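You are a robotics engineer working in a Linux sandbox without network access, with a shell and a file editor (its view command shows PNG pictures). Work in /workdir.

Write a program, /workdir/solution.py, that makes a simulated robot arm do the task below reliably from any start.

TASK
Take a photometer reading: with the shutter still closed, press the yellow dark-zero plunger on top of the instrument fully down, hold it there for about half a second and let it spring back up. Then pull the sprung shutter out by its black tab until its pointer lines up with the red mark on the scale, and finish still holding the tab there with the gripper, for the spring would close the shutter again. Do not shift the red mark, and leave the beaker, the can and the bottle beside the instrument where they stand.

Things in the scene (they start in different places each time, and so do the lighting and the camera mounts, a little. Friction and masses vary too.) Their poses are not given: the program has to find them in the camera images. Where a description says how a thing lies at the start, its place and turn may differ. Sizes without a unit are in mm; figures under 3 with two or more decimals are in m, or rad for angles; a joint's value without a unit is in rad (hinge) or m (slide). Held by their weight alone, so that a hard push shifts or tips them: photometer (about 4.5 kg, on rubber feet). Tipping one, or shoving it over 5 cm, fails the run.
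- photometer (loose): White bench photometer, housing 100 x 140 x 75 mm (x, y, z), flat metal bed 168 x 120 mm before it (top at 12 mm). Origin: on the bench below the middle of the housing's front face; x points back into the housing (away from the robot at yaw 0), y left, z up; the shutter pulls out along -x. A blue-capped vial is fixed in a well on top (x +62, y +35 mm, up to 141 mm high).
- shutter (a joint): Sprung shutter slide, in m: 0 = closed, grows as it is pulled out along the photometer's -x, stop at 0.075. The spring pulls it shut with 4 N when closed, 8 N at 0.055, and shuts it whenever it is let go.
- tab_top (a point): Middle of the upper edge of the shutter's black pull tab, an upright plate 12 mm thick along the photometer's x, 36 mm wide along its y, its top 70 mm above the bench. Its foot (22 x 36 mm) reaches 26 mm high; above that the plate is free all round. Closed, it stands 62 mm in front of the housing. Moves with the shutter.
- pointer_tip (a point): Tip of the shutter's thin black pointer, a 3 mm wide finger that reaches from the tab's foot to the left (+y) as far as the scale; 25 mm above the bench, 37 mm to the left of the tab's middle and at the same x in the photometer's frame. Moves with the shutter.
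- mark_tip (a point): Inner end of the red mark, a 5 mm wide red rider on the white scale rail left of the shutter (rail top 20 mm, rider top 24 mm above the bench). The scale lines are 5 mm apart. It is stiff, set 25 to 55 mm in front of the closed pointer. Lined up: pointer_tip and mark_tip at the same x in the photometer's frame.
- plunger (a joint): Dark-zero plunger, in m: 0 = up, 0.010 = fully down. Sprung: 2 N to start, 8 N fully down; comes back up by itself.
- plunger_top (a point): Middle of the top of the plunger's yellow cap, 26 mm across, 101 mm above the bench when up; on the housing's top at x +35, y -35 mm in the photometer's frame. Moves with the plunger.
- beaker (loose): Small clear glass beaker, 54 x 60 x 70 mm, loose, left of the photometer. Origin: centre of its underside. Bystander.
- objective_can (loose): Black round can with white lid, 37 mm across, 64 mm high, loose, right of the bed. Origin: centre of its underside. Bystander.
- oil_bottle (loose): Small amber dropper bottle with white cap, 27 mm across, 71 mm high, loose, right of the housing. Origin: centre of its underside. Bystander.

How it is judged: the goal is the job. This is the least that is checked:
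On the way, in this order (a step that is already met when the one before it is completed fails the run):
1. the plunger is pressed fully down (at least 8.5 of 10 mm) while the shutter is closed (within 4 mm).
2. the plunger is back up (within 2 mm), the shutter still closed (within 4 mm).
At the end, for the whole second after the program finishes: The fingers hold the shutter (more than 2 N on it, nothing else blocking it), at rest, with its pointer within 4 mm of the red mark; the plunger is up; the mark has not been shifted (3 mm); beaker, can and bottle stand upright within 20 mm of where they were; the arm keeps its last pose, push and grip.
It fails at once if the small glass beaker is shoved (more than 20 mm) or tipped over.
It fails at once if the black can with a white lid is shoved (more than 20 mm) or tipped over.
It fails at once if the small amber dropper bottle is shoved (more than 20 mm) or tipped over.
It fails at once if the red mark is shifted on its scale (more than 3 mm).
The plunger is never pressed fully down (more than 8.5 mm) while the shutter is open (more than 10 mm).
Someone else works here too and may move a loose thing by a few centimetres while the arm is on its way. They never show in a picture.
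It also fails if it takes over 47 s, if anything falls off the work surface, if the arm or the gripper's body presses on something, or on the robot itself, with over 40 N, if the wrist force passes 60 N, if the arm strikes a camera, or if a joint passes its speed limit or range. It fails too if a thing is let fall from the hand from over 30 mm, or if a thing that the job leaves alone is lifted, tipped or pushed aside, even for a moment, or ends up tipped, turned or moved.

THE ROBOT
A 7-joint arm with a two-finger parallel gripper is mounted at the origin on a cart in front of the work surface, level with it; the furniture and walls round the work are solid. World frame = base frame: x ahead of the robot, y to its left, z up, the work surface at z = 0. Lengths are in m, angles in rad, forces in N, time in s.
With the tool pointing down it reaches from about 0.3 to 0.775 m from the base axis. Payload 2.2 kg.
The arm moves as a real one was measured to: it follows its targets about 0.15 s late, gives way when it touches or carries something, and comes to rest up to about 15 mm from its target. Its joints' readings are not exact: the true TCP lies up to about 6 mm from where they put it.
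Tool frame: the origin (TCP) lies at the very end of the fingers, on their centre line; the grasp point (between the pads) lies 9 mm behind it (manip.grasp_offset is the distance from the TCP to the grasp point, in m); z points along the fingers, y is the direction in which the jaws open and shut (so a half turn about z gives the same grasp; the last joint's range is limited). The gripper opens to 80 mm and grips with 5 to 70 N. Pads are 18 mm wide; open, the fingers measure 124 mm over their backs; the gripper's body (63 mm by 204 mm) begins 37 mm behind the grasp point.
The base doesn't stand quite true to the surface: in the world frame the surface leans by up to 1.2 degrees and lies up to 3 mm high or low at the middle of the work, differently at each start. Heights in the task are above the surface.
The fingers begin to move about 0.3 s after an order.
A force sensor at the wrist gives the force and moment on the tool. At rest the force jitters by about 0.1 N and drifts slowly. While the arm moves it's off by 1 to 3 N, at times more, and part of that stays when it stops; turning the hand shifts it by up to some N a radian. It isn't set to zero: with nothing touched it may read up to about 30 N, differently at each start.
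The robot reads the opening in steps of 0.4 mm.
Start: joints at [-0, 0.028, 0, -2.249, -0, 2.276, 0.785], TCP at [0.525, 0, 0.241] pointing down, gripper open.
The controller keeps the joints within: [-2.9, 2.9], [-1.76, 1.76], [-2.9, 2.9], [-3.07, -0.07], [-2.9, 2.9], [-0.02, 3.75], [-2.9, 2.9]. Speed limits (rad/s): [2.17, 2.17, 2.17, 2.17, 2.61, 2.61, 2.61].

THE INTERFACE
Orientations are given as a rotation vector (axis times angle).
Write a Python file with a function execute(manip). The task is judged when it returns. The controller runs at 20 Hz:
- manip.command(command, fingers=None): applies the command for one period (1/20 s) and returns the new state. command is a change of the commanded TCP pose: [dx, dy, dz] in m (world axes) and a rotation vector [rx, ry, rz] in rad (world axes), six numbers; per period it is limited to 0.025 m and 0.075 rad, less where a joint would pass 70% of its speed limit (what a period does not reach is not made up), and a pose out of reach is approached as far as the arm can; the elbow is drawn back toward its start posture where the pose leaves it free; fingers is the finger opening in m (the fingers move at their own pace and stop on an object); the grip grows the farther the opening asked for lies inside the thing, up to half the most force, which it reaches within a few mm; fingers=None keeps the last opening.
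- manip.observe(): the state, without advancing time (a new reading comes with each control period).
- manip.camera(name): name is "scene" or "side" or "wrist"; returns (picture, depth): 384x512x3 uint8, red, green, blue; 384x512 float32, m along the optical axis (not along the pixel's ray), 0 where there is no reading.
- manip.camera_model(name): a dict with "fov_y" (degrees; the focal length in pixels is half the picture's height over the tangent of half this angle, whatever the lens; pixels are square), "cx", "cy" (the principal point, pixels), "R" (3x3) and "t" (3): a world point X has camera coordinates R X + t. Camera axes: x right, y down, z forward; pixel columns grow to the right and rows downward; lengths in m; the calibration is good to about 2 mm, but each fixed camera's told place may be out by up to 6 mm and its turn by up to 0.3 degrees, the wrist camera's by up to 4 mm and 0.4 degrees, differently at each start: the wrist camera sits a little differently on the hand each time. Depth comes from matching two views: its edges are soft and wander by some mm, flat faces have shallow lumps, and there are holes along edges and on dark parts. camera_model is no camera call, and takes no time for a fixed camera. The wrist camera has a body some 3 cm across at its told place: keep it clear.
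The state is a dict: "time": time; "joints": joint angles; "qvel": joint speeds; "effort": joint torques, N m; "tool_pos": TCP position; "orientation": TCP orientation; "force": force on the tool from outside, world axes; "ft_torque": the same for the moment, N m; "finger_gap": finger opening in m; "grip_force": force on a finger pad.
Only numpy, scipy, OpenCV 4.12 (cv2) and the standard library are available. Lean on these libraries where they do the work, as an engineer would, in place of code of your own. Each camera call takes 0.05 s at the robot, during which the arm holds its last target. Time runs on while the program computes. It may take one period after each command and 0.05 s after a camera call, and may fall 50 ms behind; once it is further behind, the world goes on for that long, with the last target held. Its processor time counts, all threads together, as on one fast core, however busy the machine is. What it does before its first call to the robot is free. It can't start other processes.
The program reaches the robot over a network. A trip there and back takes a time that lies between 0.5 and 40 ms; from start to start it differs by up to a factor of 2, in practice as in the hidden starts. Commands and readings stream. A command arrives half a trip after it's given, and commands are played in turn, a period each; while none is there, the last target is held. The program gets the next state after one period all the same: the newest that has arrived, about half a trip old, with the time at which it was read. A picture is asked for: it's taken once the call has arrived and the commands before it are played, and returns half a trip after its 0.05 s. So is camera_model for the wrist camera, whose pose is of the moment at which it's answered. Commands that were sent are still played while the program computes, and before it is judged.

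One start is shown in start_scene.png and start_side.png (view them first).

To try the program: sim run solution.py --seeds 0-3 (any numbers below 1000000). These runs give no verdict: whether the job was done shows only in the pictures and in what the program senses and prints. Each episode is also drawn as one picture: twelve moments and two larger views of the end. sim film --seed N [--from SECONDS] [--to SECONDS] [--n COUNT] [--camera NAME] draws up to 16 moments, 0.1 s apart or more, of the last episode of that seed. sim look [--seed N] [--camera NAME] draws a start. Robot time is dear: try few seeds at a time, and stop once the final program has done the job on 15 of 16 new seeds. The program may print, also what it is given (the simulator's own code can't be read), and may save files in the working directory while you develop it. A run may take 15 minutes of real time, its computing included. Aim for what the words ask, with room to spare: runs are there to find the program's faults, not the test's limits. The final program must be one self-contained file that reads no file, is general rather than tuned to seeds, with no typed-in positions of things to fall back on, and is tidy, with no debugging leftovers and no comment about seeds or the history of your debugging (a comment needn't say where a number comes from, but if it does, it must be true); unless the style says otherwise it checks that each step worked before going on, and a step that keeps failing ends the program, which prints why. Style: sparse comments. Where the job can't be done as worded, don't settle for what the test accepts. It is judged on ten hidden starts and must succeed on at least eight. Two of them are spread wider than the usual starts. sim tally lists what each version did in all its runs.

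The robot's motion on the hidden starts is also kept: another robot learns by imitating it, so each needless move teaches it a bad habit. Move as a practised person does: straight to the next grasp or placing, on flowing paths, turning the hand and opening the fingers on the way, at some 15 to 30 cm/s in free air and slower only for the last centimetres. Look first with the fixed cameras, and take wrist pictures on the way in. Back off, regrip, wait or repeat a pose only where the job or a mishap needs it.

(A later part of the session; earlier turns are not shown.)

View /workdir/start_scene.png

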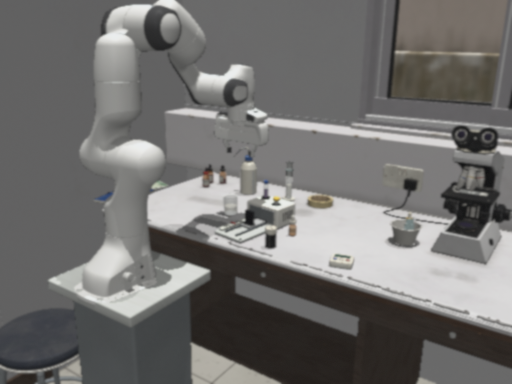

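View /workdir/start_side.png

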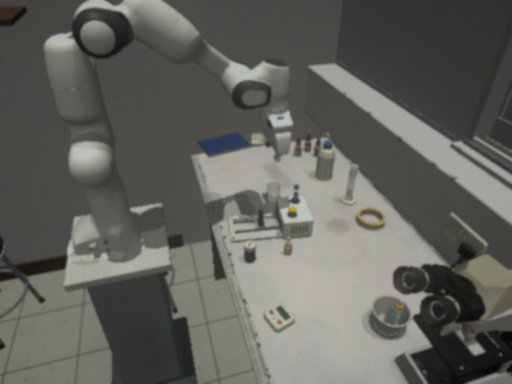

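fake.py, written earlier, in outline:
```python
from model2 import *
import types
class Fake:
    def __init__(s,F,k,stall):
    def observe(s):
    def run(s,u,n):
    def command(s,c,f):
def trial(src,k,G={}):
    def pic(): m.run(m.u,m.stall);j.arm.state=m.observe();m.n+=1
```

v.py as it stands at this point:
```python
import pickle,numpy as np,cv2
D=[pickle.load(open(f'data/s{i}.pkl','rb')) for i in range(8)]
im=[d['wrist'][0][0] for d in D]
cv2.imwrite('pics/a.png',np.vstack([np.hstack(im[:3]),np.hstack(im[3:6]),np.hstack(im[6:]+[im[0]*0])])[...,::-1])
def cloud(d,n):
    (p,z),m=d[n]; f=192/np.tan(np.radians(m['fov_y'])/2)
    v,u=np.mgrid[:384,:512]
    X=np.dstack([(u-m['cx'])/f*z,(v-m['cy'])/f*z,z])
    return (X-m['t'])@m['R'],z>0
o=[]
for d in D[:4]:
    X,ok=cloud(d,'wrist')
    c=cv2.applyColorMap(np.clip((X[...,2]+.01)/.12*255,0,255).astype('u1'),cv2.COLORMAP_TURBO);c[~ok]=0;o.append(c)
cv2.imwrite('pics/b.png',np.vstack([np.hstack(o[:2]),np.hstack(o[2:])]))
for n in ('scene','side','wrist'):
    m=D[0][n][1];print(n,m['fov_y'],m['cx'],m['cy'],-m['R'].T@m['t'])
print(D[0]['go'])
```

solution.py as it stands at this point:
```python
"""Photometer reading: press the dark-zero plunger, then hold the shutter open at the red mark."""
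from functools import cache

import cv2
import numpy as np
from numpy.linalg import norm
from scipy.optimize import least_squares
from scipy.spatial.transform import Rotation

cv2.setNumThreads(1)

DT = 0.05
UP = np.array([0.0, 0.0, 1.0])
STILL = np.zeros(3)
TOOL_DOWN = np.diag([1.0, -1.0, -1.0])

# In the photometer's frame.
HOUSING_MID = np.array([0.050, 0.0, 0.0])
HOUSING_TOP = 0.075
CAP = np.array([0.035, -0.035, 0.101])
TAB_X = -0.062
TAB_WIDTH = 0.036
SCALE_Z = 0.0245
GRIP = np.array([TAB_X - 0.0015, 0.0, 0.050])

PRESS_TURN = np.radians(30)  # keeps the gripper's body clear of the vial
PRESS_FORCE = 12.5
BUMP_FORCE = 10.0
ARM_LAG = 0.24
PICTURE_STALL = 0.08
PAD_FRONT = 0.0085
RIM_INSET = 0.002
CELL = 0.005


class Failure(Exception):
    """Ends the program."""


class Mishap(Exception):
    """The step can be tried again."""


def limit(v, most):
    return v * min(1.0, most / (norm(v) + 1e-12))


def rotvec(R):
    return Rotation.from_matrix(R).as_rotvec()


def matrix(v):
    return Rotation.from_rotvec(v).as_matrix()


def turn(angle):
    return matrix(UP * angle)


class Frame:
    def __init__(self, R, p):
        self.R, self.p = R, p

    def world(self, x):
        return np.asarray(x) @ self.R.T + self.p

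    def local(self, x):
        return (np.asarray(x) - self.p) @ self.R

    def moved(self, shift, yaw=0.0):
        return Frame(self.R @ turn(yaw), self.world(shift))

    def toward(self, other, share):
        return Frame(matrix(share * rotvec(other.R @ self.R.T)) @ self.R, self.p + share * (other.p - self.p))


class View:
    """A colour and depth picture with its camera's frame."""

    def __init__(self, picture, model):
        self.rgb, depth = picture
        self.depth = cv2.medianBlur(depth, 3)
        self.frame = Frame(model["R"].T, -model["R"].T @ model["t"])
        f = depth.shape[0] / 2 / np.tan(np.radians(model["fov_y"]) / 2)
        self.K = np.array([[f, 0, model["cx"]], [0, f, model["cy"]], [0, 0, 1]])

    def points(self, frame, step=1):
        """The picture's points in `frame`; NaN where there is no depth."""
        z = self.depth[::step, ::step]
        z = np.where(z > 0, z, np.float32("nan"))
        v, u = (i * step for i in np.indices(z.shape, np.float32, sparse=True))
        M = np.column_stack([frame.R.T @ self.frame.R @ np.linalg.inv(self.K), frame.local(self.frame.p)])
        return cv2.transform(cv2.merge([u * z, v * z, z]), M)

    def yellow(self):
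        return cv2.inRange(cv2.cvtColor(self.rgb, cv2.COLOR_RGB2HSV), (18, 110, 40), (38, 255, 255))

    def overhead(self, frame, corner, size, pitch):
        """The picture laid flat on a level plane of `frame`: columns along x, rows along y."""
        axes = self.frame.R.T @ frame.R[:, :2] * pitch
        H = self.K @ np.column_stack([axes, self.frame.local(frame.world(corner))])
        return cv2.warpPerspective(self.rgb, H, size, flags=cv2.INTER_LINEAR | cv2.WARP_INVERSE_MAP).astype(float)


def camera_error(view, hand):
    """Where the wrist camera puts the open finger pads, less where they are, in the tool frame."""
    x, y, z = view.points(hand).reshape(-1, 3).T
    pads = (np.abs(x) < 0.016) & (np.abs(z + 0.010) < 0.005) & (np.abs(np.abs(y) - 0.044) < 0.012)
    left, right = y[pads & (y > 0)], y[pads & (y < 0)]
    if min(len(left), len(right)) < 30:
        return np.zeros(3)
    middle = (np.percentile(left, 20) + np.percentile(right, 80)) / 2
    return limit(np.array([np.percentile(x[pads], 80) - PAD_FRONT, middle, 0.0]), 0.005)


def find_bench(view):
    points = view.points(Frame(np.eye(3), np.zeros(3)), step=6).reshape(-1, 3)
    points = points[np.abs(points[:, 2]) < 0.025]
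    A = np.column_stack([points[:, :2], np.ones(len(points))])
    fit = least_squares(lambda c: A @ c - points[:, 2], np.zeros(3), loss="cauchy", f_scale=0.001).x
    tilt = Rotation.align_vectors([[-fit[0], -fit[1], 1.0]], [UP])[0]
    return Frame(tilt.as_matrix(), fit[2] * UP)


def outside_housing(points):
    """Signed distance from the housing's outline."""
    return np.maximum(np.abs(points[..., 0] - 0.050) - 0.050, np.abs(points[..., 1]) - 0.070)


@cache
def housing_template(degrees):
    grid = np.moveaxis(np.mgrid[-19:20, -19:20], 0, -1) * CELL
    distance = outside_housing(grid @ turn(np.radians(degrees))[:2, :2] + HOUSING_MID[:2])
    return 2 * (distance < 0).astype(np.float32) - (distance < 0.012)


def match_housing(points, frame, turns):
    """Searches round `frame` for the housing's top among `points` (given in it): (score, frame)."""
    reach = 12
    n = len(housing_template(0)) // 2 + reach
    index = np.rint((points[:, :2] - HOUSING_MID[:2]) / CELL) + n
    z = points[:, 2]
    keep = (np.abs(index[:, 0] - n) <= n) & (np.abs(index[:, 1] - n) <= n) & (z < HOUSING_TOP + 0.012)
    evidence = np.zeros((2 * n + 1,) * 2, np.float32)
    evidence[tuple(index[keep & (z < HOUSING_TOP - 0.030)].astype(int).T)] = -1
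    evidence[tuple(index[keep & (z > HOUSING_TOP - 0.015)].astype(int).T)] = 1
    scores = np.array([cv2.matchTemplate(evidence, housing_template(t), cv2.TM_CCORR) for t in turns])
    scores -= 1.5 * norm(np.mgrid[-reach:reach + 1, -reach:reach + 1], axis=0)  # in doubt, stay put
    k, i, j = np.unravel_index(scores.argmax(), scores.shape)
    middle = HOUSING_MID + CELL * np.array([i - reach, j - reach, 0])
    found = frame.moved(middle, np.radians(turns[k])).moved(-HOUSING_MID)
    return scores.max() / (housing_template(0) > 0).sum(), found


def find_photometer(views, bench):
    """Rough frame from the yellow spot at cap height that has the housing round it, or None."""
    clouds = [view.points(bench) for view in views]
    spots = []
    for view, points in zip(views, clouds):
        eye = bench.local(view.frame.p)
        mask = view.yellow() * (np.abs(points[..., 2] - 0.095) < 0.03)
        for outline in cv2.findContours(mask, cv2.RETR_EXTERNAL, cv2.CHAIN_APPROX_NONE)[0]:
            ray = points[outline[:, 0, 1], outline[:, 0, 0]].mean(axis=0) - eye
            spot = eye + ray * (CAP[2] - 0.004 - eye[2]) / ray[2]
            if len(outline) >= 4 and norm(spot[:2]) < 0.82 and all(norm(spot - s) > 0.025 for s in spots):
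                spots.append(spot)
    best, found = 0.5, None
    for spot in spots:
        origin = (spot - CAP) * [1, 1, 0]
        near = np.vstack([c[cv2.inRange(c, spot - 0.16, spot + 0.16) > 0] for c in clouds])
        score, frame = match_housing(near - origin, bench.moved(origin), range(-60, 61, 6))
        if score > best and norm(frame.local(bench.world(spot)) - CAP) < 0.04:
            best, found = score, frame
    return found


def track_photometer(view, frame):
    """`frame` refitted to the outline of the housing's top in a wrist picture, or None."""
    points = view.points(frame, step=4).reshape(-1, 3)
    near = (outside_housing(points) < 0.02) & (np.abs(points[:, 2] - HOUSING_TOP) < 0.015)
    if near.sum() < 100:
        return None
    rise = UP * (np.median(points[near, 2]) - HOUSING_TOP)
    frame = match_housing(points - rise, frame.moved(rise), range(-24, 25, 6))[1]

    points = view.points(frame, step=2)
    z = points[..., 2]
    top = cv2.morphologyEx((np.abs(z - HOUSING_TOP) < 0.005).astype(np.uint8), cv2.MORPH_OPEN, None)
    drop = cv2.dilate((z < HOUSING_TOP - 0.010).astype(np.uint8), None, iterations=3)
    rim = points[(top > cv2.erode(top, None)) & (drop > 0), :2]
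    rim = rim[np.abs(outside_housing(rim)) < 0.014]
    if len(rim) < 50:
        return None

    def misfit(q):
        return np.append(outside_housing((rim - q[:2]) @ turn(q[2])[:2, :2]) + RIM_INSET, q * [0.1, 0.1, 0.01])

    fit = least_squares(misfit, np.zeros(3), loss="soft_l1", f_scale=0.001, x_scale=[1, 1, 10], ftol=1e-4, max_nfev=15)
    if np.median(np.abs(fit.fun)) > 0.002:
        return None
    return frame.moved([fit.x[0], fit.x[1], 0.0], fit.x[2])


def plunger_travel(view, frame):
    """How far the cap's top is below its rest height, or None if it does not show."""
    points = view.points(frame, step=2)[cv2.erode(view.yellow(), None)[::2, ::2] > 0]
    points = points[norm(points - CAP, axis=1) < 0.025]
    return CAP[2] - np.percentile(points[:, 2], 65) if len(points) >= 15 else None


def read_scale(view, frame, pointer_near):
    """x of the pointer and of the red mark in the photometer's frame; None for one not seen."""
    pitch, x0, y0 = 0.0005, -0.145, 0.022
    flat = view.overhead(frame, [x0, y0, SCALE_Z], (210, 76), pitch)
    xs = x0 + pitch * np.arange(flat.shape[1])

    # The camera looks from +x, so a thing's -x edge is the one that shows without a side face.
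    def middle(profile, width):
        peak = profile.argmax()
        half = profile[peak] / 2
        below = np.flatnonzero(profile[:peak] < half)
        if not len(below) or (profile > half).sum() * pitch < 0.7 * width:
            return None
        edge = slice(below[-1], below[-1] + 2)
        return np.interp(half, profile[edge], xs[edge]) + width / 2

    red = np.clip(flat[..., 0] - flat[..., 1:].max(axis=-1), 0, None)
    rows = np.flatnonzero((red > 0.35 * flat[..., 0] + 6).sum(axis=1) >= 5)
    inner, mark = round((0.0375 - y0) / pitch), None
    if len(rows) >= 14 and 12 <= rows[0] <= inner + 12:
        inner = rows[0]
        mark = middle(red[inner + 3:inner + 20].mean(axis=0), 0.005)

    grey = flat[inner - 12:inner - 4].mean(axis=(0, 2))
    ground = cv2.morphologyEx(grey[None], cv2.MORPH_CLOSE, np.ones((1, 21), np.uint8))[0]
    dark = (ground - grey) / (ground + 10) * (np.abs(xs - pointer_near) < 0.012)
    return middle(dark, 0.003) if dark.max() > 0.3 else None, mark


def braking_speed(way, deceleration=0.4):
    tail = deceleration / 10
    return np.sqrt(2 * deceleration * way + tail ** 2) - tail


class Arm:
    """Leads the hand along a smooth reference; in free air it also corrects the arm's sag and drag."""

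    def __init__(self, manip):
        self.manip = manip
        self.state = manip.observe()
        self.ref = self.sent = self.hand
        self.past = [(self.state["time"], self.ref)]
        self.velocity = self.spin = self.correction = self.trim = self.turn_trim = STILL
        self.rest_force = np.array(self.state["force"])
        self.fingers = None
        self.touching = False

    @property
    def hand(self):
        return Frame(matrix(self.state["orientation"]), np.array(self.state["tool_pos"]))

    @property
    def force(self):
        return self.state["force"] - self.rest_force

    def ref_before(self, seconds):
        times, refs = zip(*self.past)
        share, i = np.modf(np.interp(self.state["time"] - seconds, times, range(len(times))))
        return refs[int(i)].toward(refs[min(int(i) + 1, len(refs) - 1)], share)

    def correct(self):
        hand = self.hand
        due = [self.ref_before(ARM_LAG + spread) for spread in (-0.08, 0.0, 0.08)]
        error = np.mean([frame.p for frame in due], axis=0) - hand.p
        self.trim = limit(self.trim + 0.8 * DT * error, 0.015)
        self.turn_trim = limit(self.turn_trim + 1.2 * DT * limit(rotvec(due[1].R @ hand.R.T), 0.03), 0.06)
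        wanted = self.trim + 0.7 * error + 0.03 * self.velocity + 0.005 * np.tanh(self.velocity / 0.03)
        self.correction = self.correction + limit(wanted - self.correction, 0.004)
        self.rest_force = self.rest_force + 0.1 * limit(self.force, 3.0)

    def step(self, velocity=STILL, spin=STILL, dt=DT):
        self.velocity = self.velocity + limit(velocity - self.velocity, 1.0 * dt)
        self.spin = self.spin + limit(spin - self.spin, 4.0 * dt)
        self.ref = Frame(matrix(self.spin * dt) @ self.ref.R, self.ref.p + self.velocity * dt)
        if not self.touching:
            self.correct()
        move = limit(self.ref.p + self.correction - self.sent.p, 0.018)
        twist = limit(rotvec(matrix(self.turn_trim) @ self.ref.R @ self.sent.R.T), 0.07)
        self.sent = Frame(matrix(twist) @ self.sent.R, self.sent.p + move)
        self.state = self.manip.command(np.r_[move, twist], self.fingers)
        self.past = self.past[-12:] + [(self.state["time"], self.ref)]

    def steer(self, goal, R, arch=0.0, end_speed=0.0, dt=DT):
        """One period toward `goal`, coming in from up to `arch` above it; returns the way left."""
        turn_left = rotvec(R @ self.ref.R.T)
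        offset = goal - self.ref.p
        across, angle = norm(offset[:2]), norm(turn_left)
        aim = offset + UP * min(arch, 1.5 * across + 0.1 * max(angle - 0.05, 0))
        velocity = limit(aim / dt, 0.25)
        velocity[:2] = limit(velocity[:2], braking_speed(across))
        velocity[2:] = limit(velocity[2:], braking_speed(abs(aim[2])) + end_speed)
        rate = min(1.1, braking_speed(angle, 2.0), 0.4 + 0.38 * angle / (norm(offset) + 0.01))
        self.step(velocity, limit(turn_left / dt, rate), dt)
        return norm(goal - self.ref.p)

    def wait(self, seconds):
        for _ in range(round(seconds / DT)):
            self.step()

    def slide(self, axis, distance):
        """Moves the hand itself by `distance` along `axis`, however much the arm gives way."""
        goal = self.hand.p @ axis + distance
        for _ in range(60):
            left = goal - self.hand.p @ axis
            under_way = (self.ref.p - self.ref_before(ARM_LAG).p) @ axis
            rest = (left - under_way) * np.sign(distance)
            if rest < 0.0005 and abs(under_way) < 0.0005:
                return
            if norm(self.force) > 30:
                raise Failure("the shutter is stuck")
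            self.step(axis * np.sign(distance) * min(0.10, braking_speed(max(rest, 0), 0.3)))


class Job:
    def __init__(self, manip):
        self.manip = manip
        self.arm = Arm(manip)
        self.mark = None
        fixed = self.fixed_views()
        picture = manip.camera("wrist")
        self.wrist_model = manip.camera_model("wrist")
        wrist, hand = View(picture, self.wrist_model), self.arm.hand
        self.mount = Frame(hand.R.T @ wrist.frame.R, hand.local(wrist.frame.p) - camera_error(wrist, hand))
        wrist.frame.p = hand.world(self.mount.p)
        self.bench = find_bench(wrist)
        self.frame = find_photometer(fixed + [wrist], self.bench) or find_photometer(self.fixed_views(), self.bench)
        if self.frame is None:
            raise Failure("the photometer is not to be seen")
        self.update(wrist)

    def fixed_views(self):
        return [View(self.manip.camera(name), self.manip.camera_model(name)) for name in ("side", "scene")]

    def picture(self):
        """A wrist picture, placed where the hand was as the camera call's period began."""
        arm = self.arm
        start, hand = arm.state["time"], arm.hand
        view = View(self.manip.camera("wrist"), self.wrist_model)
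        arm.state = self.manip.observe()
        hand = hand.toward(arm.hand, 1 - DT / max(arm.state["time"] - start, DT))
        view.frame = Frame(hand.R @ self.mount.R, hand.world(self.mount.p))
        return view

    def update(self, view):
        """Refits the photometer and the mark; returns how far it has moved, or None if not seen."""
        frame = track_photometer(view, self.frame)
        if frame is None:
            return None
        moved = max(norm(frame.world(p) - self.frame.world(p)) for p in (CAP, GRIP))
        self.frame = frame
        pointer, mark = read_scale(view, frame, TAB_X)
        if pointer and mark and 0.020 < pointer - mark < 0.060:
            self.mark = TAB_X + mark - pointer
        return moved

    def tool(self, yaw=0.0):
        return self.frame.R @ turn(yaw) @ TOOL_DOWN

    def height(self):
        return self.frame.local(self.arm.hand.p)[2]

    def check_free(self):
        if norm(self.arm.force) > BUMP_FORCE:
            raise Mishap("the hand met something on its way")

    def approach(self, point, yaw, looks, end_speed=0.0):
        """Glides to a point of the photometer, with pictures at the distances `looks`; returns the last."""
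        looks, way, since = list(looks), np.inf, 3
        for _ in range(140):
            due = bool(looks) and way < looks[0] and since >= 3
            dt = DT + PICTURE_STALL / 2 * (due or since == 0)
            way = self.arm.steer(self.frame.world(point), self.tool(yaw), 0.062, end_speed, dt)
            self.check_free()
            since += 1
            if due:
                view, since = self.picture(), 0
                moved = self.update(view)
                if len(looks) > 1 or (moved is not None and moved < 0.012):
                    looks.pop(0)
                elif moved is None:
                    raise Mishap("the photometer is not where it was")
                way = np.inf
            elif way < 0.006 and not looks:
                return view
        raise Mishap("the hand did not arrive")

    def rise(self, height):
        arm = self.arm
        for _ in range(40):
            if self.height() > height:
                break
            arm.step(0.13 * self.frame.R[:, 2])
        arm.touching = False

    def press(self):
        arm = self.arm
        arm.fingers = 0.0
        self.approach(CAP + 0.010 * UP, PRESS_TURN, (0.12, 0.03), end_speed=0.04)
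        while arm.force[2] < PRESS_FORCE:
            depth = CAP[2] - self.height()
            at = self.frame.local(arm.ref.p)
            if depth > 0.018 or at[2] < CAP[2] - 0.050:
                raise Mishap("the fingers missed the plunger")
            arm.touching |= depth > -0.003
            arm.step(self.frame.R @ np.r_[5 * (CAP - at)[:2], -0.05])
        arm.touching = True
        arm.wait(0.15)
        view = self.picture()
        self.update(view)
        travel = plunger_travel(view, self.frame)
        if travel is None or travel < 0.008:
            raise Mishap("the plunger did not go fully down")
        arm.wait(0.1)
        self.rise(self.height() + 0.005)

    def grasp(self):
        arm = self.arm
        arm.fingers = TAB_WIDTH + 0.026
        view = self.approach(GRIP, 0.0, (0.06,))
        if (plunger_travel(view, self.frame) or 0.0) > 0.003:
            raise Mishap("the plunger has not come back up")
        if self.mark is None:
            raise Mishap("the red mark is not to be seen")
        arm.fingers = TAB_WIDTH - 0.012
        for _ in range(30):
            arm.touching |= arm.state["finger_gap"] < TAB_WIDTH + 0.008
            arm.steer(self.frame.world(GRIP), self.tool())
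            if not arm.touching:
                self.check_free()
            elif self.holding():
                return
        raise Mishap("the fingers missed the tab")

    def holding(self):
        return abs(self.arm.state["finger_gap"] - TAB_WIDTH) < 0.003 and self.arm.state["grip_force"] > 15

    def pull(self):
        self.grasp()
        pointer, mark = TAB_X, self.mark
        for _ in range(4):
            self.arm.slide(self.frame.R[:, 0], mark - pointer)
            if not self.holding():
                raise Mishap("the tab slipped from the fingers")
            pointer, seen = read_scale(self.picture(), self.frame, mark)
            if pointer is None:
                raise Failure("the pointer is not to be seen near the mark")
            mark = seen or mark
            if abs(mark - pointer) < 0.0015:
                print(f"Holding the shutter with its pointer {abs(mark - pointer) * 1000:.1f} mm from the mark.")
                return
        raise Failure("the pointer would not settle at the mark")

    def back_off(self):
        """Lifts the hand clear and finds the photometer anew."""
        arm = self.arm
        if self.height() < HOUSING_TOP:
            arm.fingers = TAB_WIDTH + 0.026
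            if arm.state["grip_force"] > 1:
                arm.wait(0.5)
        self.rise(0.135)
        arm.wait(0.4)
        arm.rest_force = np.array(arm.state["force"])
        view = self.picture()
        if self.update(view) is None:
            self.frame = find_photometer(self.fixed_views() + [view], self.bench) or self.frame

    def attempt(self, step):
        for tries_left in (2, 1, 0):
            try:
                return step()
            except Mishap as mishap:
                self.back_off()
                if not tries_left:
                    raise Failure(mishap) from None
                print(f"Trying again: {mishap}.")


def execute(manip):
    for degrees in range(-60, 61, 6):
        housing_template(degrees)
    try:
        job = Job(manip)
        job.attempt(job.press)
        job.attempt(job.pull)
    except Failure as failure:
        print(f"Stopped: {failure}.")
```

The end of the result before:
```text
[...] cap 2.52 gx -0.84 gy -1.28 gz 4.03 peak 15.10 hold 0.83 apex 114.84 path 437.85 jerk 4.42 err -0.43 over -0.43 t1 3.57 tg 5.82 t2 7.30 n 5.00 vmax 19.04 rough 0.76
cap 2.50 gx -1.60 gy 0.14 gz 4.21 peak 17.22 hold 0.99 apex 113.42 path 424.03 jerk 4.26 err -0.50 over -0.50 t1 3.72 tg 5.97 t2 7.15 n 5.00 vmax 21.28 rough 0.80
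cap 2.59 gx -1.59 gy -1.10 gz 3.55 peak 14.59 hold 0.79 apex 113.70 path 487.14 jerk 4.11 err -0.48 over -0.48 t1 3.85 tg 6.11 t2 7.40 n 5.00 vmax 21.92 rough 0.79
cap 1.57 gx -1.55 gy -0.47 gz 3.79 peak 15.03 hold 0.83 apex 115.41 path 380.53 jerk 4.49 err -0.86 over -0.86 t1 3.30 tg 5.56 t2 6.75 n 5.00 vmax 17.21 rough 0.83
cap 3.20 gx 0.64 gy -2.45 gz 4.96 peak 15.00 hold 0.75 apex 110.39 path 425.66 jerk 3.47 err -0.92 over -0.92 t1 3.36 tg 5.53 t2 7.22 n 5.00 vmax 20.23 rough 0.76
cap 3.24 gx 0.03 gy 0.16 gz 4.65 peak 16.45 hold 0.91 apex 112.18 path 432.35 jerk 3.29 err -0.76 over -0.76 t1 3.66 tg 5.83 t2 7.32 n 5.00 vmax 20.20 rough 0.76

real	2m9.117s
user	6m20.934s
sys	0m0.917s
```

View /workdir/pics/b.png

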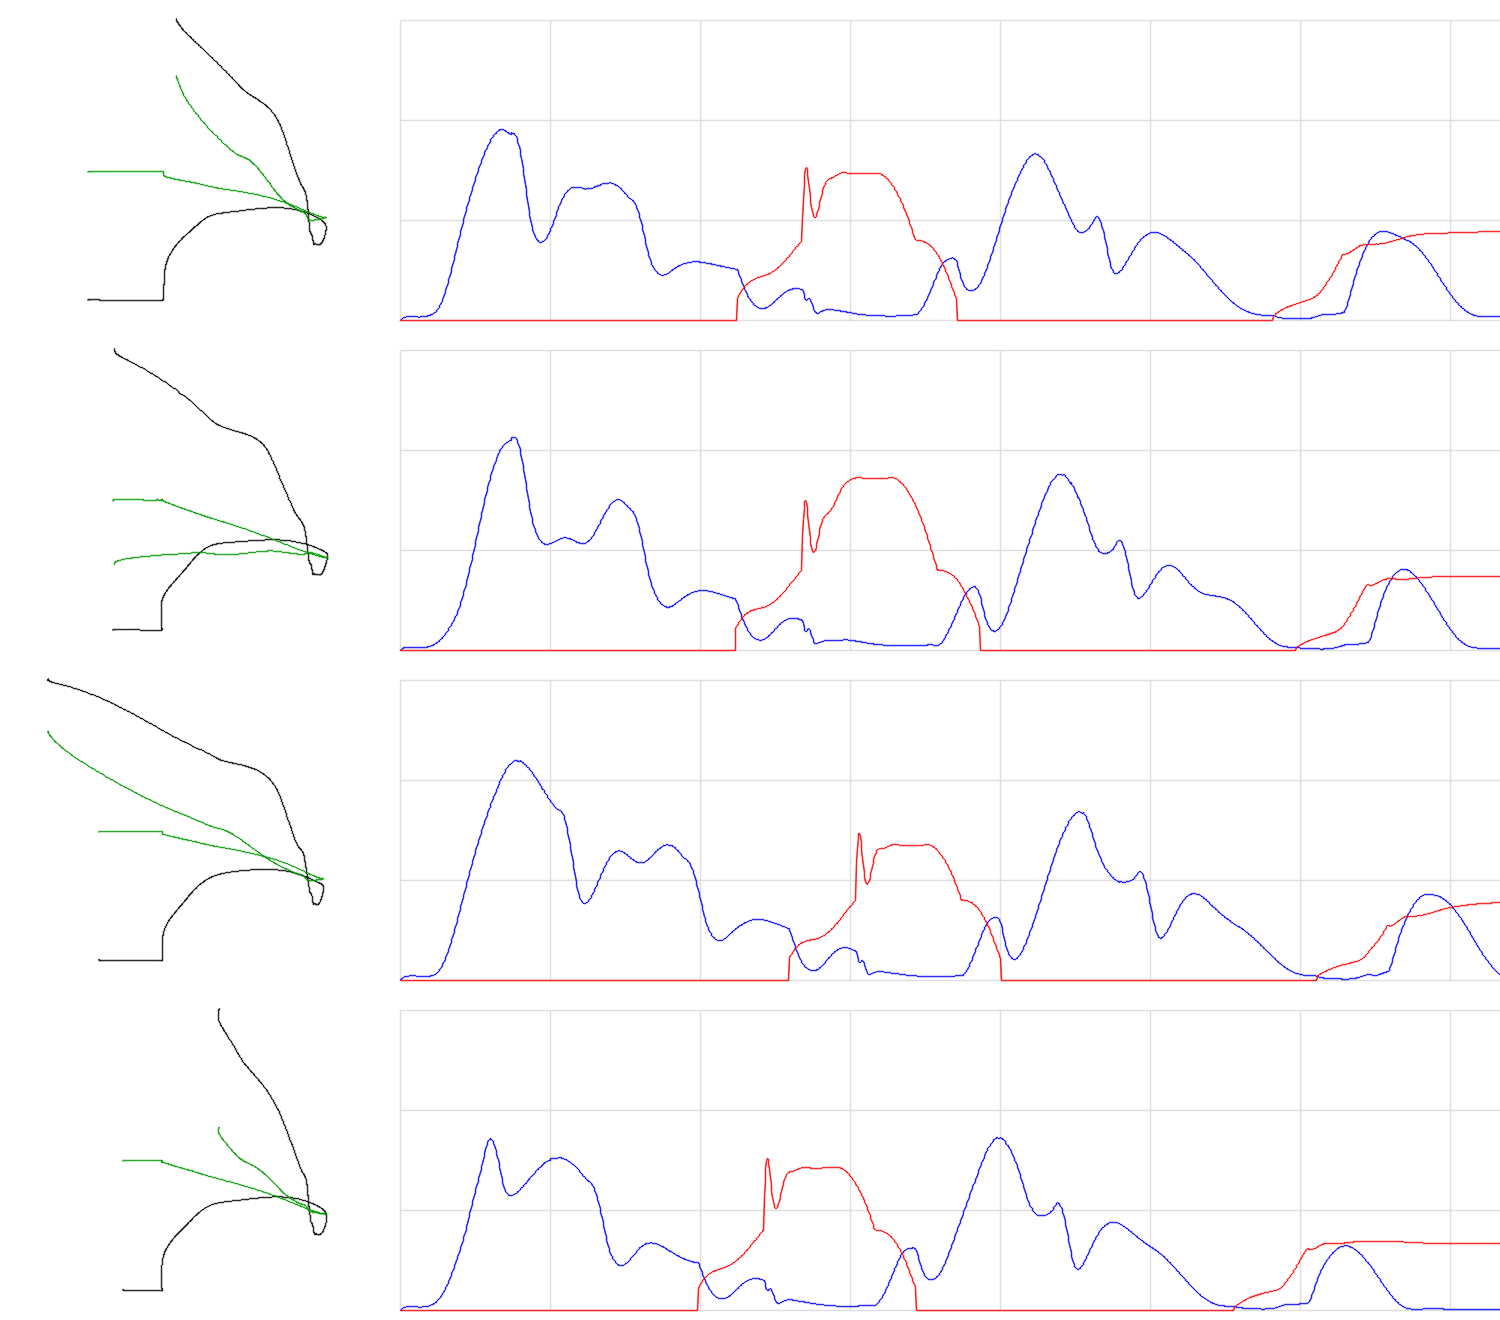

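```bash
cd /workdir; python3 - <<'E'
s=open('param.py').read()
s=s.replace("        arm.wait(0.1)\n        self.rise","        self.rise")
s=s.replace("arm.fingers = TAB_WIDTH + 0.026\n        view = self.approach(GRIP, 0.0, (0.06,))","arm.fingers = TAB_WIDTH + 0.026\n        view = self.approach(GRIP, 0.0, (0.06,), 0.015, G['near'])")
s=s.replace("looks, end_speed=0.0):","looks, end_speed, near=0.006):").replace("way < 0.006 and","way < near and")
s=s.replace("arm.steer(self.frame.world(GRIP), self.tool())","arm.steer(self.frame.world(GRIP), self.tool(), 0.062, 0.015)")
# take up the slack at the start of a pull
s=s.replace("        goal = self.hand.p @ axis + distance\n","        goal = self.hand.p @ axis + distance\n        if abs(distance)>.01: self.correction = self.correction + axis*np.sign(distance)*G['pl']\n")
open('param.py','w').write(s)
E
cat > try.py <<'E'
from fake import *
from multiprocessing import Pool
src=open('param.py').read()
G=dict(kp=.15,ff=.0,drag=.002,ki=1.3,lag=.22,pre=.04,dx=.33,dz=.4,acc=.8,kr=1.7,rise=.001,vr=.12,arch=.062,slag=.24,eff=.75,sv=.12,sd=.4,near=.012,pl=.005)
def one(a):return trial(src,*a)
with Pool(4) as p:
  for n,a in enumerate(sys.argv[1:]):
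    H={**G,**eval('dict(%s)'%a)};R=p.map(one,[(k,H) for k in range(6)]);print(a)
    for r,_ in (R if n==0 else []):print('  ',' '.join('%s %.2f'%x for x in r.items()))
    print('rms',' '.join('%s %.2f'%(k,np.sqrt(np.mean([r[k]**2 for r,_ in R]))) for k in R[0][0]))
    if n==0:plot([L for _,L in R[:4]],'pics/b.png')
E
python3 try.py "" drag=0 drag=.004 kp=0 kp=.35 ki=2 lag=.19 lag=.25 pre=.03 pl=0 eff=.9 ff=.03
```

View /workdir/pics/b.png

```text

   cap 3.14 gx 1.35 gy -1.76 gz 3.09 peak 15.13 hold 0.61 apex 110.50 path 445.79 jerk 7.85 err -1.01 over -1.01 t1 2.77 tg 4.42 t2 5.95 n 5.00 vmax 26.96 rough 2.05
   cap 1.82 gx -1.50 gy -0.43 gz 3.73 peak 14.66 hold 0.62 apex 108.11 path 428.12 jerk 7.81 err -0.59 over -0.59 t1 2.82 tg 4.47 t2 5.70 n 5.00 vmax 28.38 rough 2.20
   cap 2.50 gx 0.52 gy -1.28 gz 2.64 peak 16.95 hold 0.81 apex 111.02 path 499.31 jerk 7.58 err -0.01 over -0.01 t1 3.25 tg 4.91 t2 6.10 n 5.00 vmax 27.23 rough 2.09
   cap 1.67 gx 0.09 gy -0.99 gz 2.47 peak 15.15 hold 0.65 apex 109.63 path 387.28 jerk 8.20 err -0.15 over -0.15 t1 2.60 tg 4.26 t2 5.30 n 5.00 vmax 24.81 rough 2.15
   cap 3.90 gx 0.95 gy -3.87 gz 5.37 peak 15.30 hold 0.57 apex 108.42 path 434.04 jerk 6.45 err -0.78 over -0.78 t1 2.66 tg 4.28 t2 5.82 n 5.00 vmax 27.38 rough 2.10
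   cap 2.63 gx 1.00 gy -0.30 gz 5.08 peak 16.16 hold 0.71 apex 107.20 path 437.17 jerk 6.03 err -0.74 over -0.74 t1 2.91 tg 4.53 t2 5.92 n 5.00 vmax 27.82 rough 2.13
rms cap 2.72 gx 1.02 gy 1.87 gz 3.90 peak 15.58 hold 0.67 apex 109.16 path 439.85 jerk 7.36 err 0.65 over 0.65 t1 2.84 tg 4.48 t2 5.81 n 5.00 vmax 27.12 rough 2.12
drag=0
rms cap 1.57 gx 1.25 gy 1.67 gz 3.04 peak 15.54 hold 0.66 apex 108.31 path 439.24 jerk 7.53 err 0.64 over 0.64 t1 2.84 tg 4.48 t2 5.81 n 5.00 vmax 27.66 rough 2.10
drag=.004
rms cap 3.93 gx 2.23 gy 2.07 gz 4.83 peak 15.58 hold 0.67 apex 113.62 path 442.72 jerk 7.62 err 0.65 over 0.65 t1 2.85 tg 4.49 t2 5.79 n 5.00 vmax 26.76 rough 2.23
kp=0
rms cap 3.30 gx 1.37 gy 2.45 gz 4.37 peak 15.22 hold 0.62 apex 110.49 path 439.05 jerk 7.34 err 0.63 over 0.63 t1 2.81 tg 4.45 t2 5.78 n 5.00 vmax 27.12 rough 2.14
kp=.35
rms cap 2.04 gx 1.09 gy 1.39 gz 3.53 peak 15.25 hold 0.64 apex 111.13 path 440.72 jerk 7.67 err 0.69 over 0.69 t1 2.80 tg 4.44 t2 5.75 n 5.00 vmax 27.13 rough 2.18
ki=2
rms cap 2.26 gx 1.93 gy 1.36 gz 4.98 peak 15.08 hold 0.60 apex 107.95 path 442.29 jerk 7.33 err 0.68 over 0.68 t1 2.79 tg 4.43 t2 5.75 n 5.00 vmax 27.16 rough 2.15
lag=.19
rms cap 1.45 gx 1.05 gy 1.69 gz 2.75 peak 15.14 hold 0.65 apex 111.09 path 448.02 jerk 7.53 err 0.64 over 0.64 t1 2.79 tg 4.43 t2 5.76 n 5.00 vmax 27.81 rough 2.13
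Traceback (most recent call last):
  File "/workdir/try.py", line 8, in <module>
    H={**G,**eval('dict(%s)'%a)};R=p.map(one,[(k,H) for k in range(6)]);print(a)
                                   ~~~~~^^^^^^^^^^^^^^^^^^^^^^^^^^^^^^^
multiprocessing.pool.MaybeEncodingError: Error sending result: '<multiprocessing.pool.ExceptionWithTraceback object at 0x7f62dae334d0>'. Reason: 'PicklingError("Can't pickle <class 'Mishap'>: attribute lookup Mishap on builtins failed")'
```

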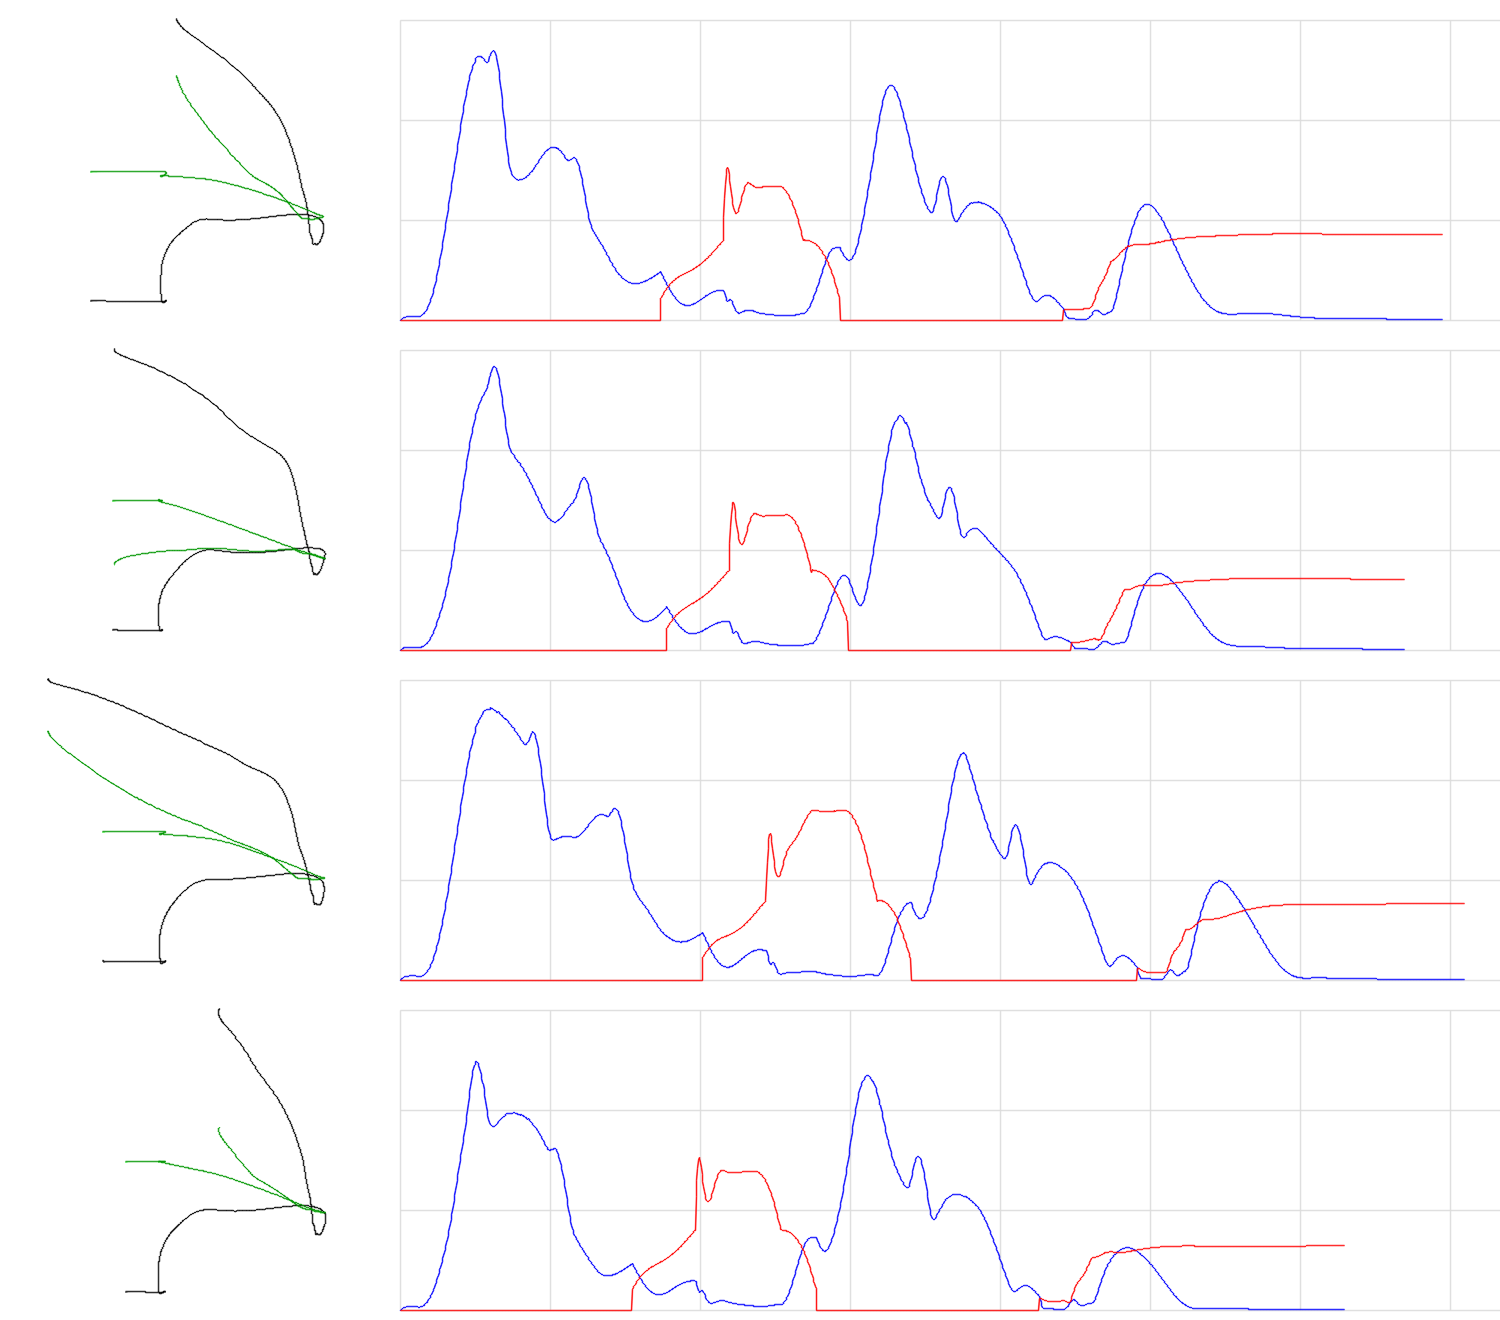

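```bash
cd /workdir; sed -i 's/^def one(a):return trial(src,\*a)/def one(a):\n    try:return trial(src,*a)\n    except Exception as e:\n        import traceback;raise RuntimeError(traceback.format_exc())/' try.py; python3 try.py lag=.25 2>&1 | grep -B8 Mishap | tail -12;  python3 try.py "drag=0,kp=.25,lag=.21,arch=.07,rise=.002,dx=.3" "drag=0,kp=.25,lag=.21,arch=.07,rise=.002,dx=.3,pl=0" "drag=0,kp=.25,lag=.21,arch=.07,rise=.002,dx=.3,ki=1,pre=.035" "drag=0,kp=.25,lag=.21,arch=.07,rise=.002,dx=.3,eff=.85"
```

```text
  File "<string>", line 375, in check_free
Mishap: the hand met something on its way
--
               ~~~~~^^^^^^^^
  File "/workdir/fake.py", line 37, in trial
    j.press();m.t1=m.t;j.pull();m.t2=m.t;m.run(m.u,200)
                       ~~~~~~^^
  File "<string>", line 448, in pull
  File "<string>", line 429, in grasp
  File "<string>", line 384, in approach
  File "<string>", line 375, in check_free
Mishap: the hand met something on its way
drag=0,kp=.25,lag=.21,arch=.07,rise=.002,dx=.3
   cap 1.16 gx -0.50 gy -1.90 gz 1.53 peak 17.18 hold 0.81 apex 117.10 path 461.33 jerk 7.87 err -1.02 over -1.02 t1 3.02 tg 4.67 t2 6.20 n 5.00 vmax 26.56 rough 1.97
   cap 0.33 gx -2.08 gy -0.14 gz 1.88 peak 14.80 hold 0.61 apex 117.66 path 444.43 jerk 8.00 err -0.62 over -0.62 t1 2.87 tg 4.52 t2 5.75 n 5.00 vmax 28.63 rough 2.15
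   cap 1.38 gx -1.09 gy -1.07 gz 0.67 peak 14.94 hold 0.66 apex 118.22 path 513.36 jerk 7.70 err 0.00 over 0.00 t1 3.15 tg 4.81 t2 6.00 n 5.00 vmax 28.46 rough 2.07
   cap 0.60 gx -1.50 gy -0.35 gz 0.63 peak 15.39 hold 0.62 apex 117.49 path 399.79 jerk 8.20 err -0.19 over -0.19 t1 2.65 tg 4.31 t2 5.40 n 5.00 vmax 24.49 rough 2.17
   cap 1.92 gx 0.31 gy -2.96 gz 3.95 peak 14.81 hold 0.57 apex 116.19 path 442.26 jerk 6.29 err -0.68 over -0.68 t1 2.66 tg 4.28 t2 5.77 n 5.00 vmax 27.45 rough 2.00
   cap 0.39 gx -0.11 gy -0.02 gz 3.43 peak 15.99 hold 0.70 apex 117.58 path 451.91 jerk 6.11 err -0.74 over -0.74 t1 2.96 tg 4.58 t2 5.97 n 5.00 vmax 27.90 rough 2.02
rms cap 1.12 gx 1.16 gy 1.51 gz 2.38 peak 15.54 hold 0.67 apex 117.37 path 453.42 jerk 7.41 err 0.64 over 0.64 t1 2.89 tg 4.53 t2 5.86 n 5.00 vmax 27.29 rough 2.06
drag=0,kp=.25,lag=.21,arch=.07,rise=.002,dx=.3,pl=0
rms cap 1.12 gx 1.16 gy 1.51 gz 2.38 peak 15.54 hold 0.67 apex 117.37 path 453.41 jerk 7.41 err 0.62 over 0.62 t1 2.89 tg 4.53 t2 5.90 n 5.00 vmax 27.29 rough 1.94
drag=0,kp=.25,lag=.21,arch=.07,rise=.002,dx=.3,ki=1,pre=.035
rms cap 1.33 gx 1.12 gy 1.50 gz 1.91 peak 15.06 hold 0.61 apex 117.04 path 450.77 jerk 7.21 err 0.62 over 0.62 t1 2.86 tg 4.50 t2 5.80 n 5.00 vmax 27.07 rough 1.95
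drag=0,kp=.25,lag=.21,arch=.07,rise=.002,dx=.3,eff=.85
rms cap 1.12 gx 1.16 gy 1.51 gz 2.38 peak 15.54 hold 0.67 apex 117.37 path 453.54 jerk 7.41 err 0.68 over 0.68 t1 2.89 tg 4.53 t2 6.00 n 5.00 vmax 27.29 rough 2.03
```

```bash
cd /workdir; python3 - <<'E'
s=open('param.py').read()
def rep(a,b):
    global s
    assert a in s,a; s=s.replace(a,b)
rep("""        wanted = self.trim + G['kp'] * error + G['ff'] * self.velocity + G['drag'] * np.tanh(self.velocity / 0.03)
        self.correction = self.correction + limit(wanted - self.correction, 0.004)
""","""        self.correction = self.correction + limit(self.trim + 0.25 * error - self.correction, 0.002)
""")
rep("        if abs(distance)>.01: self.correction = self.correction + axis*np.sign(distance)*G['pl']\n","")
rep("self.ref_before(G['slag']).p) @ axis * G['eff']","self.ref_before(ARM_LAG).p) @ axis * 0.8")
rep("braking_speed(across,G['dx'])","braking_speed(across, 0.3)");rep("braking_speed(abs(aim[2]),G['dz'])","braking_speed(abs(aim[2]), 0.4)")
rep("braking_speed(way, deceleration=0.4)","braking_speed(way, deceleration)")
rep("G['pre']","PICTURE_STALL / 2");rep("PICTURE_STALL = 0.08","PICTURE_STALL = 0.07");rep("ARM_LAG = 0.24","ARM_LAG = 0.22");rep("BUMP_FORCE = 10.0","BUMP_FORCE = 12.0")
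rep("G['arch'], end_speed, dt","end_speed, dt");rep("self.tool(), 0.062, 0.015)","self.tool(), 0.015)")
rep("R, arch=0.0, end_speed=0.0, dt=DT)","R, end_speed, dt=DT)");rep("coming in from up to `arch` above it","coming down on it from above");rep("min(arch, 1.5","min(0.072, 1.5")
rep("0.0, 0.050])\n\nPRESS","0.0, 0.049])\n\nPRESS")
rep("self.approach(CAP + 0.010 * UP, PRESS_TURN, (0.12, 0.03), end_speed=0.04)","self.approach(CAP + 0.004 * UP, PRESS_TURN, looks=(0.12, 0.036), end_speed=0.04)")
rep("(0.06,), 0.015, G['near'])","looks=(0.065,), end_speed=0.015)");rep(", near=0.006):","):");rep("way < near","way < 0.012");rep("Glides to a point","Glides up to a point")
for k,v in dict(ki=1.1,lag='ARM_LAG',acc=.8,kr=1.7,rise=.003,vr=.12,sv=.12,sd=.4).items(): rep("G['%s']"%k,str(v))
assert "G[" not in s
open('solution.py','w').write(s)
E
python3 fake.py; cat solution.py wrap.py > exp.py; sim run exp.py --seeds 4-9
```

```text
cap 2.01 gx -0.41 gy -2.01 gz 1.05 peak 17.07 hold 0.81 apex 117.15 path 456.71 jerk 7.67 err -0.91 over -0.91 t1 2.97 tg 4.62 t2 6.10 n 5.00 vmax 26.42 rough 1.67
cap 0.90 gx -1.32 gy -0.52 gz 1.56 peak 14.57 hold 0.59 apex 117.63 path 439.70 jerk 7.93 err -0.59 over -0.59 t1 2.82 tg 4.47 t2 5.65 n 5.00 vmax 27.49 rough 1.87
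cap 0.83 gx -0.69 gy -1.04 gz 0.30 peak 16.59 hold 0.80 apex 118.25 path 509.45 jerk 7.69 err -0.24 over -0.24 t1 3.25 tg 4.91 t2 6.10 n 5.00 vmax 28.05 rough 1.78
cap 1.58 gx -0.99 gy -0.37 gz 0.11 peak 14.68 hold 0.63 apex 121.06 path 402.43 jerk 7.97 err -0.55 over -0.55 t1 2.65 tg 4.36 t2 5.45 n 5.00 vmax 26.13 rough 1.85
cap 2.91 gx 0.90 gy -2.86 gz 3.29 peak 14.71 hold 0.55 apex 117.44 path 444.11 jerk 6.28 err -0.84 over -0.84 t1 2.66 tg 4.28 t2 5.82 n 5.00 vmax 26.62 rough 1.74
cap 1.28 gx 0.15 gy -0.22 gz 2.41 peak 14.60 hold 0.54 apex 117.60 path 447.04 jerk 6.14 err -0.74 over -0.74 t1 2.76 tg 4.38 t2 5.77 n 5.00 vmax 26.14 rough 1.83
seed 4: ran (8.37 s, 0.05 s of it while the program computed)
  peaks (forces smoothed over 0.04 s; joint_speed as a share of its limit): {'wrist_N': 21.14, 'joint_speed': 0.4}
  printed:
    Holding the shutter with its pointer 1.1 mm from the mark.
    end 5.97 after 1s [-108.2, -106.9] drift [-0.   0.1 -0. ] F [7.4 1.1 1.9] grip 35.027843713760376
    start [613.5 -72.    1. ] -20
     t 0.00 [0. 0. 0.] 0.0 moved 19.4 mark -104.5 plunger -0.1 hand [0. 0. 0.]
     t 0.94 [-0.6  0.5 -1.4] -0.6 moved 1.9 mark -104.6 plunger -0.3 hand [-41.1  -8.7 210.6]
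     t 1.48 [ 0.4  0.1 -3.6] -0.1 moved 2.6 mark -104.2 plunger -0.2 hand [ 19.4 -32.9 146. ]
     t 2.58 [-0.5  1.1 -2.6] -0.2 moved 1.8 mark -103.8 plunger 10.4 hand [ 34.5 -35.5  94.4]
     t 3.88 [-0.8  1.1 -1.9] -0.0 moved 0.8 mark -104.9 plunger -0.1 hand [-40.9  -7.4 112.9]
     grasp at [-63.8   1.9  50.8] [ 3.1 -0.4 -3.7]
    data/r131512.pkl
seed 5: ran (8.07 s, 0.1 s of it while the program computed)
  peaks (forces smoothed over 0.04 s; joint_speed as a share of its limit): {'wrist_N': 19.07, 'joint_speed': 0.41}
  printed:
    Holding the shutter with its pointer 0.1 mm from the mark.
    end 5.67 after 1s [-90.0, -89.9] drift [-0.  0. -0.] F [6.7 0.7 2.3] grip 34.94904577732086
    start [623.6  27.6  -0.4] -11
     t 0.00 [0. 0. 0.] 0.0 moved 14.3 mark -87.9 plunger -0.2 hand [0. 0. 0.]
     t 0.86 [ 0.3  0.9 -0.8] -0.2 moved 1.4 mark -87.9 plunger 0.1 hand [-46.2 -42.2 219. ]
     t 1.39 [-0.   2.3 -1.4] 0.1 moved 1.7 mark -87.3 plunger 0.0 hand [ 20.8 -37.3 143. ]
     t 2.48 [-0.6  4.2 -2.2] -0.3 moved 2.6 mark -87.0 plunger 10.5 hand [ 34.6 -37.3  92.4]
     t 3.71 [-0.9  3.8 -1.3] 0.1 moved 1.3 mark -87.4 plunger 0.1 hand [-40.4  -7.6 112.6]
     grasp at [-63.3   1.9  51.4] [ 2.  -5.5  0.5]
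    data/r27192.pkl
seed 6: ran (8.85 s, 0.12 s of it while the program computed)
  peaks (forces smoothed over 0.04 s; joint_speed as a share of its limit): {'wrist_N': 19.83, 'joint_speed': 0.43}
  printed:
    Holding the shutter with its pointer 1.3 mm from the mark.
    end 6.44 after 1s [-119.2, -117.8] drift [-0.  -0.1 -0. ] F [8.3 0.5 1.5] grip 34.98788237571716
    start [ 620.4 -145.9    6.2] -6
     t 0.00 [0. 0. 0.] 0.0 moved 7.3 mark -115.1 plunger 1.1 hand [0. 0. 0.]
     t 1.22 [-0.3  0.2 -1.6] -0.2 moved 1.7 mark -116.2 plunger -0.2 hand [-28.3  31.7 199.9]
     t 1.81 [ 0.5  1.1 -4.4] -0.4 moved 3.1 mark -115.9 plunger -0.4 hand [ 21.3 -27.8 144.5]
     t 3.01 [ 0.3  1.9 -3.6] -0.1 moved 1.2 mark -115.6 plunger 10.3 hand [ 33.8 -35.4  88.5]
     t 4.31 [ 0.1  1.4 -3.3] -0.0 moved 0.6 mark -116.2 plunger -0.1 hand [-41.3  -6.  112.3]
     grasp at [-63.9   2.   50.6] [-1.3 -5.3 -0.1]
    data/r59306.pkl
seed 7: ran (8.18 s, 0.12 s of it while the program computed)
  peaks (forces smoothed over 0.04 s; joint_speed as a share of its limit): {'wrist_N': 20.34, 'joint_speed': 0.42}
  printed:
    Holding the shutter with its pointer 0.3 mm from the mark.
    end 5.78 after 1s [-97.5, -97.8] drift [-0.  0. -0.] F [6.6 2.2 3.1] grip 34.92741286754608
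    start [600.9 108.5   2.8] -13
     t 0.00 [0. 0. 0.] 0.0 moved 10.6 mark -95.1 plunger -0.3 hand [0. 0. 0.]
     t 0.90 [0.3 1.  0.1] -0.2 moved 1.2 mark -95.2 plunger -0.2 hand [-19.6 -84.1 213.7]
     t 1.38 [ 0.3  3.6 -0.3] -0.1 moved 2.7 mark -95.2 plunger 0.0 hand [ 23.5 -46.9 144.7]
     t 2.52 [-0.5  4.7  1. ] -0.1 moved 2.0 mark -94.4 plunger 10.7 hand [ 34.4 -36.8  90.3]
     t 3.81 [-0.9  4.5  1.7] 0.2 moved 0.9 mark -95.3 plunger -0.0 hand [-39.8  -8.5 112.7]
     grasp at [-62.8   2.2  51.2] [ 3.  -4.7  1. ]
    data/r31482.pkl
seed 8: ran (8.4 s, 0.12 s of it while the program computed)
  peaks (forces smoothed over 0.04 s; joint_speed as a share of its limit): {'wrist_N': 21.66, 'joint_speed': 0.37}
  printed:
    Holding the shutter with its pointer 0.5 mm from the mark.
    end 5.92 after 1s [-112.9, -113.2] drift [-0. -0. -0.] F [7.6 1.1 1. ] grip 34.97505784034729
    start [552.7 109.1   0.2] 13
     t 0.00 [0. 0. 0.] 0.0 moved 3.4 mark -103.8 plunger -0.0 hand [0. 0. 0.]
     t 0.80 [ 0.6  1.5 -0. ] -0.2 moved 1.7 mark -111.8 plunger 0.0 hand [-28.6 -74.  216.7]
     t 1.34 [1.5 4.4 0.7] -0.1 moved 3.3 mark -111.5 plunger 0.1 hand [ 22.5 -43.8 147. ]
     t 2.53 [1.3 7.  0.5] 0.1 moved 2.7 mark -111.0 plunger 10.9 hand [ 34.5 -37.2  89.2]
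     t 3.83 [1.  6.3 1.1] 0.5 moved 1.4 mark -111.3 plunger 0.2 hand [-42.1  -9.4 112.8]
     grasp at [-64.1   2.3  50.5] [-1.4 -3.6  0.3]
    data/r1381.pkl
seed 9: ran (11.47 s, 0.07 s of it while the program computed)
  peaks (forces smoothed over 0.04 s; joint_speed as a share of its limit): {'wrist_N': 19.64, 'joint_speed': 0.45}
  printed:
    Trying again: the hand met something on its way.
    Holding the shutter with its pointer 1.1 mm from the mark.
    end 9.07 after 1s [-106.9, -107.9] drift [0. 0. 0.] F [7.6 1.6 4.2] grip 35.155956745147705
    start [563.3  -5.4   1.1] 13
     t 0.00 [0. 0. 0.] 0.0 moved 6.0 mark -107.7 plunger -0.2 hand [0. 0. 0.]
     t 0.74 [ 0.4 -0.  -0.8] 0.2 moved 1.0 mark -107.7 plunger -0.1 hand [-23.2  -2.7 221.3]
     t 1.27 [ 0.4  3.  -1.1] 0.3 moved 3.1 mark -106.9 plunger 0.0 hand [ 26.4 -34.5 142.3]
     t 2.41 [ 0.1  4.7 -1.6] 0.1 moved 2.0 mark -106.9 plunger 10.9 hand [ 34.6 -35.3  89.7]
     t 3.69 [ 0.  4. -1.] 0.6 moved 1.4 mark -107.1 plunger 0.0 hand [-41.6  -8.9 113.1]
     t 6.58 [-0.5  3.   0.3] 0.2 moved 1.9 mark -107.8 plunger 0.1 hand [-64.1   1.2 167.9]
     t 7.11 [-0.9  3.5 -0.3] 0.5 moved 0.9 mark -107.3 plunger 0.0 hand [-71.    3.8 122.2]
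     grasp at [-62.6   2.8  50.3] [-5.3 -7.3  3.4]
    data/r59041.pkl
seed 4 drawn, picture: /workdir/pics/film_19_4.png
seed 5 drawn, picture: /workdir/pics/film_19_5.png
seed 6 drawn, picture: /workdir/pics/film_19_6.png
seed 7 drawn, picture: /workdir/pics/film_19_7.png
seed 8 drawn, picture: /workdir/pics/film_19_8.png
seed 9 drawn, picture: /workdir/pics/film_19_9.png
6 run
```

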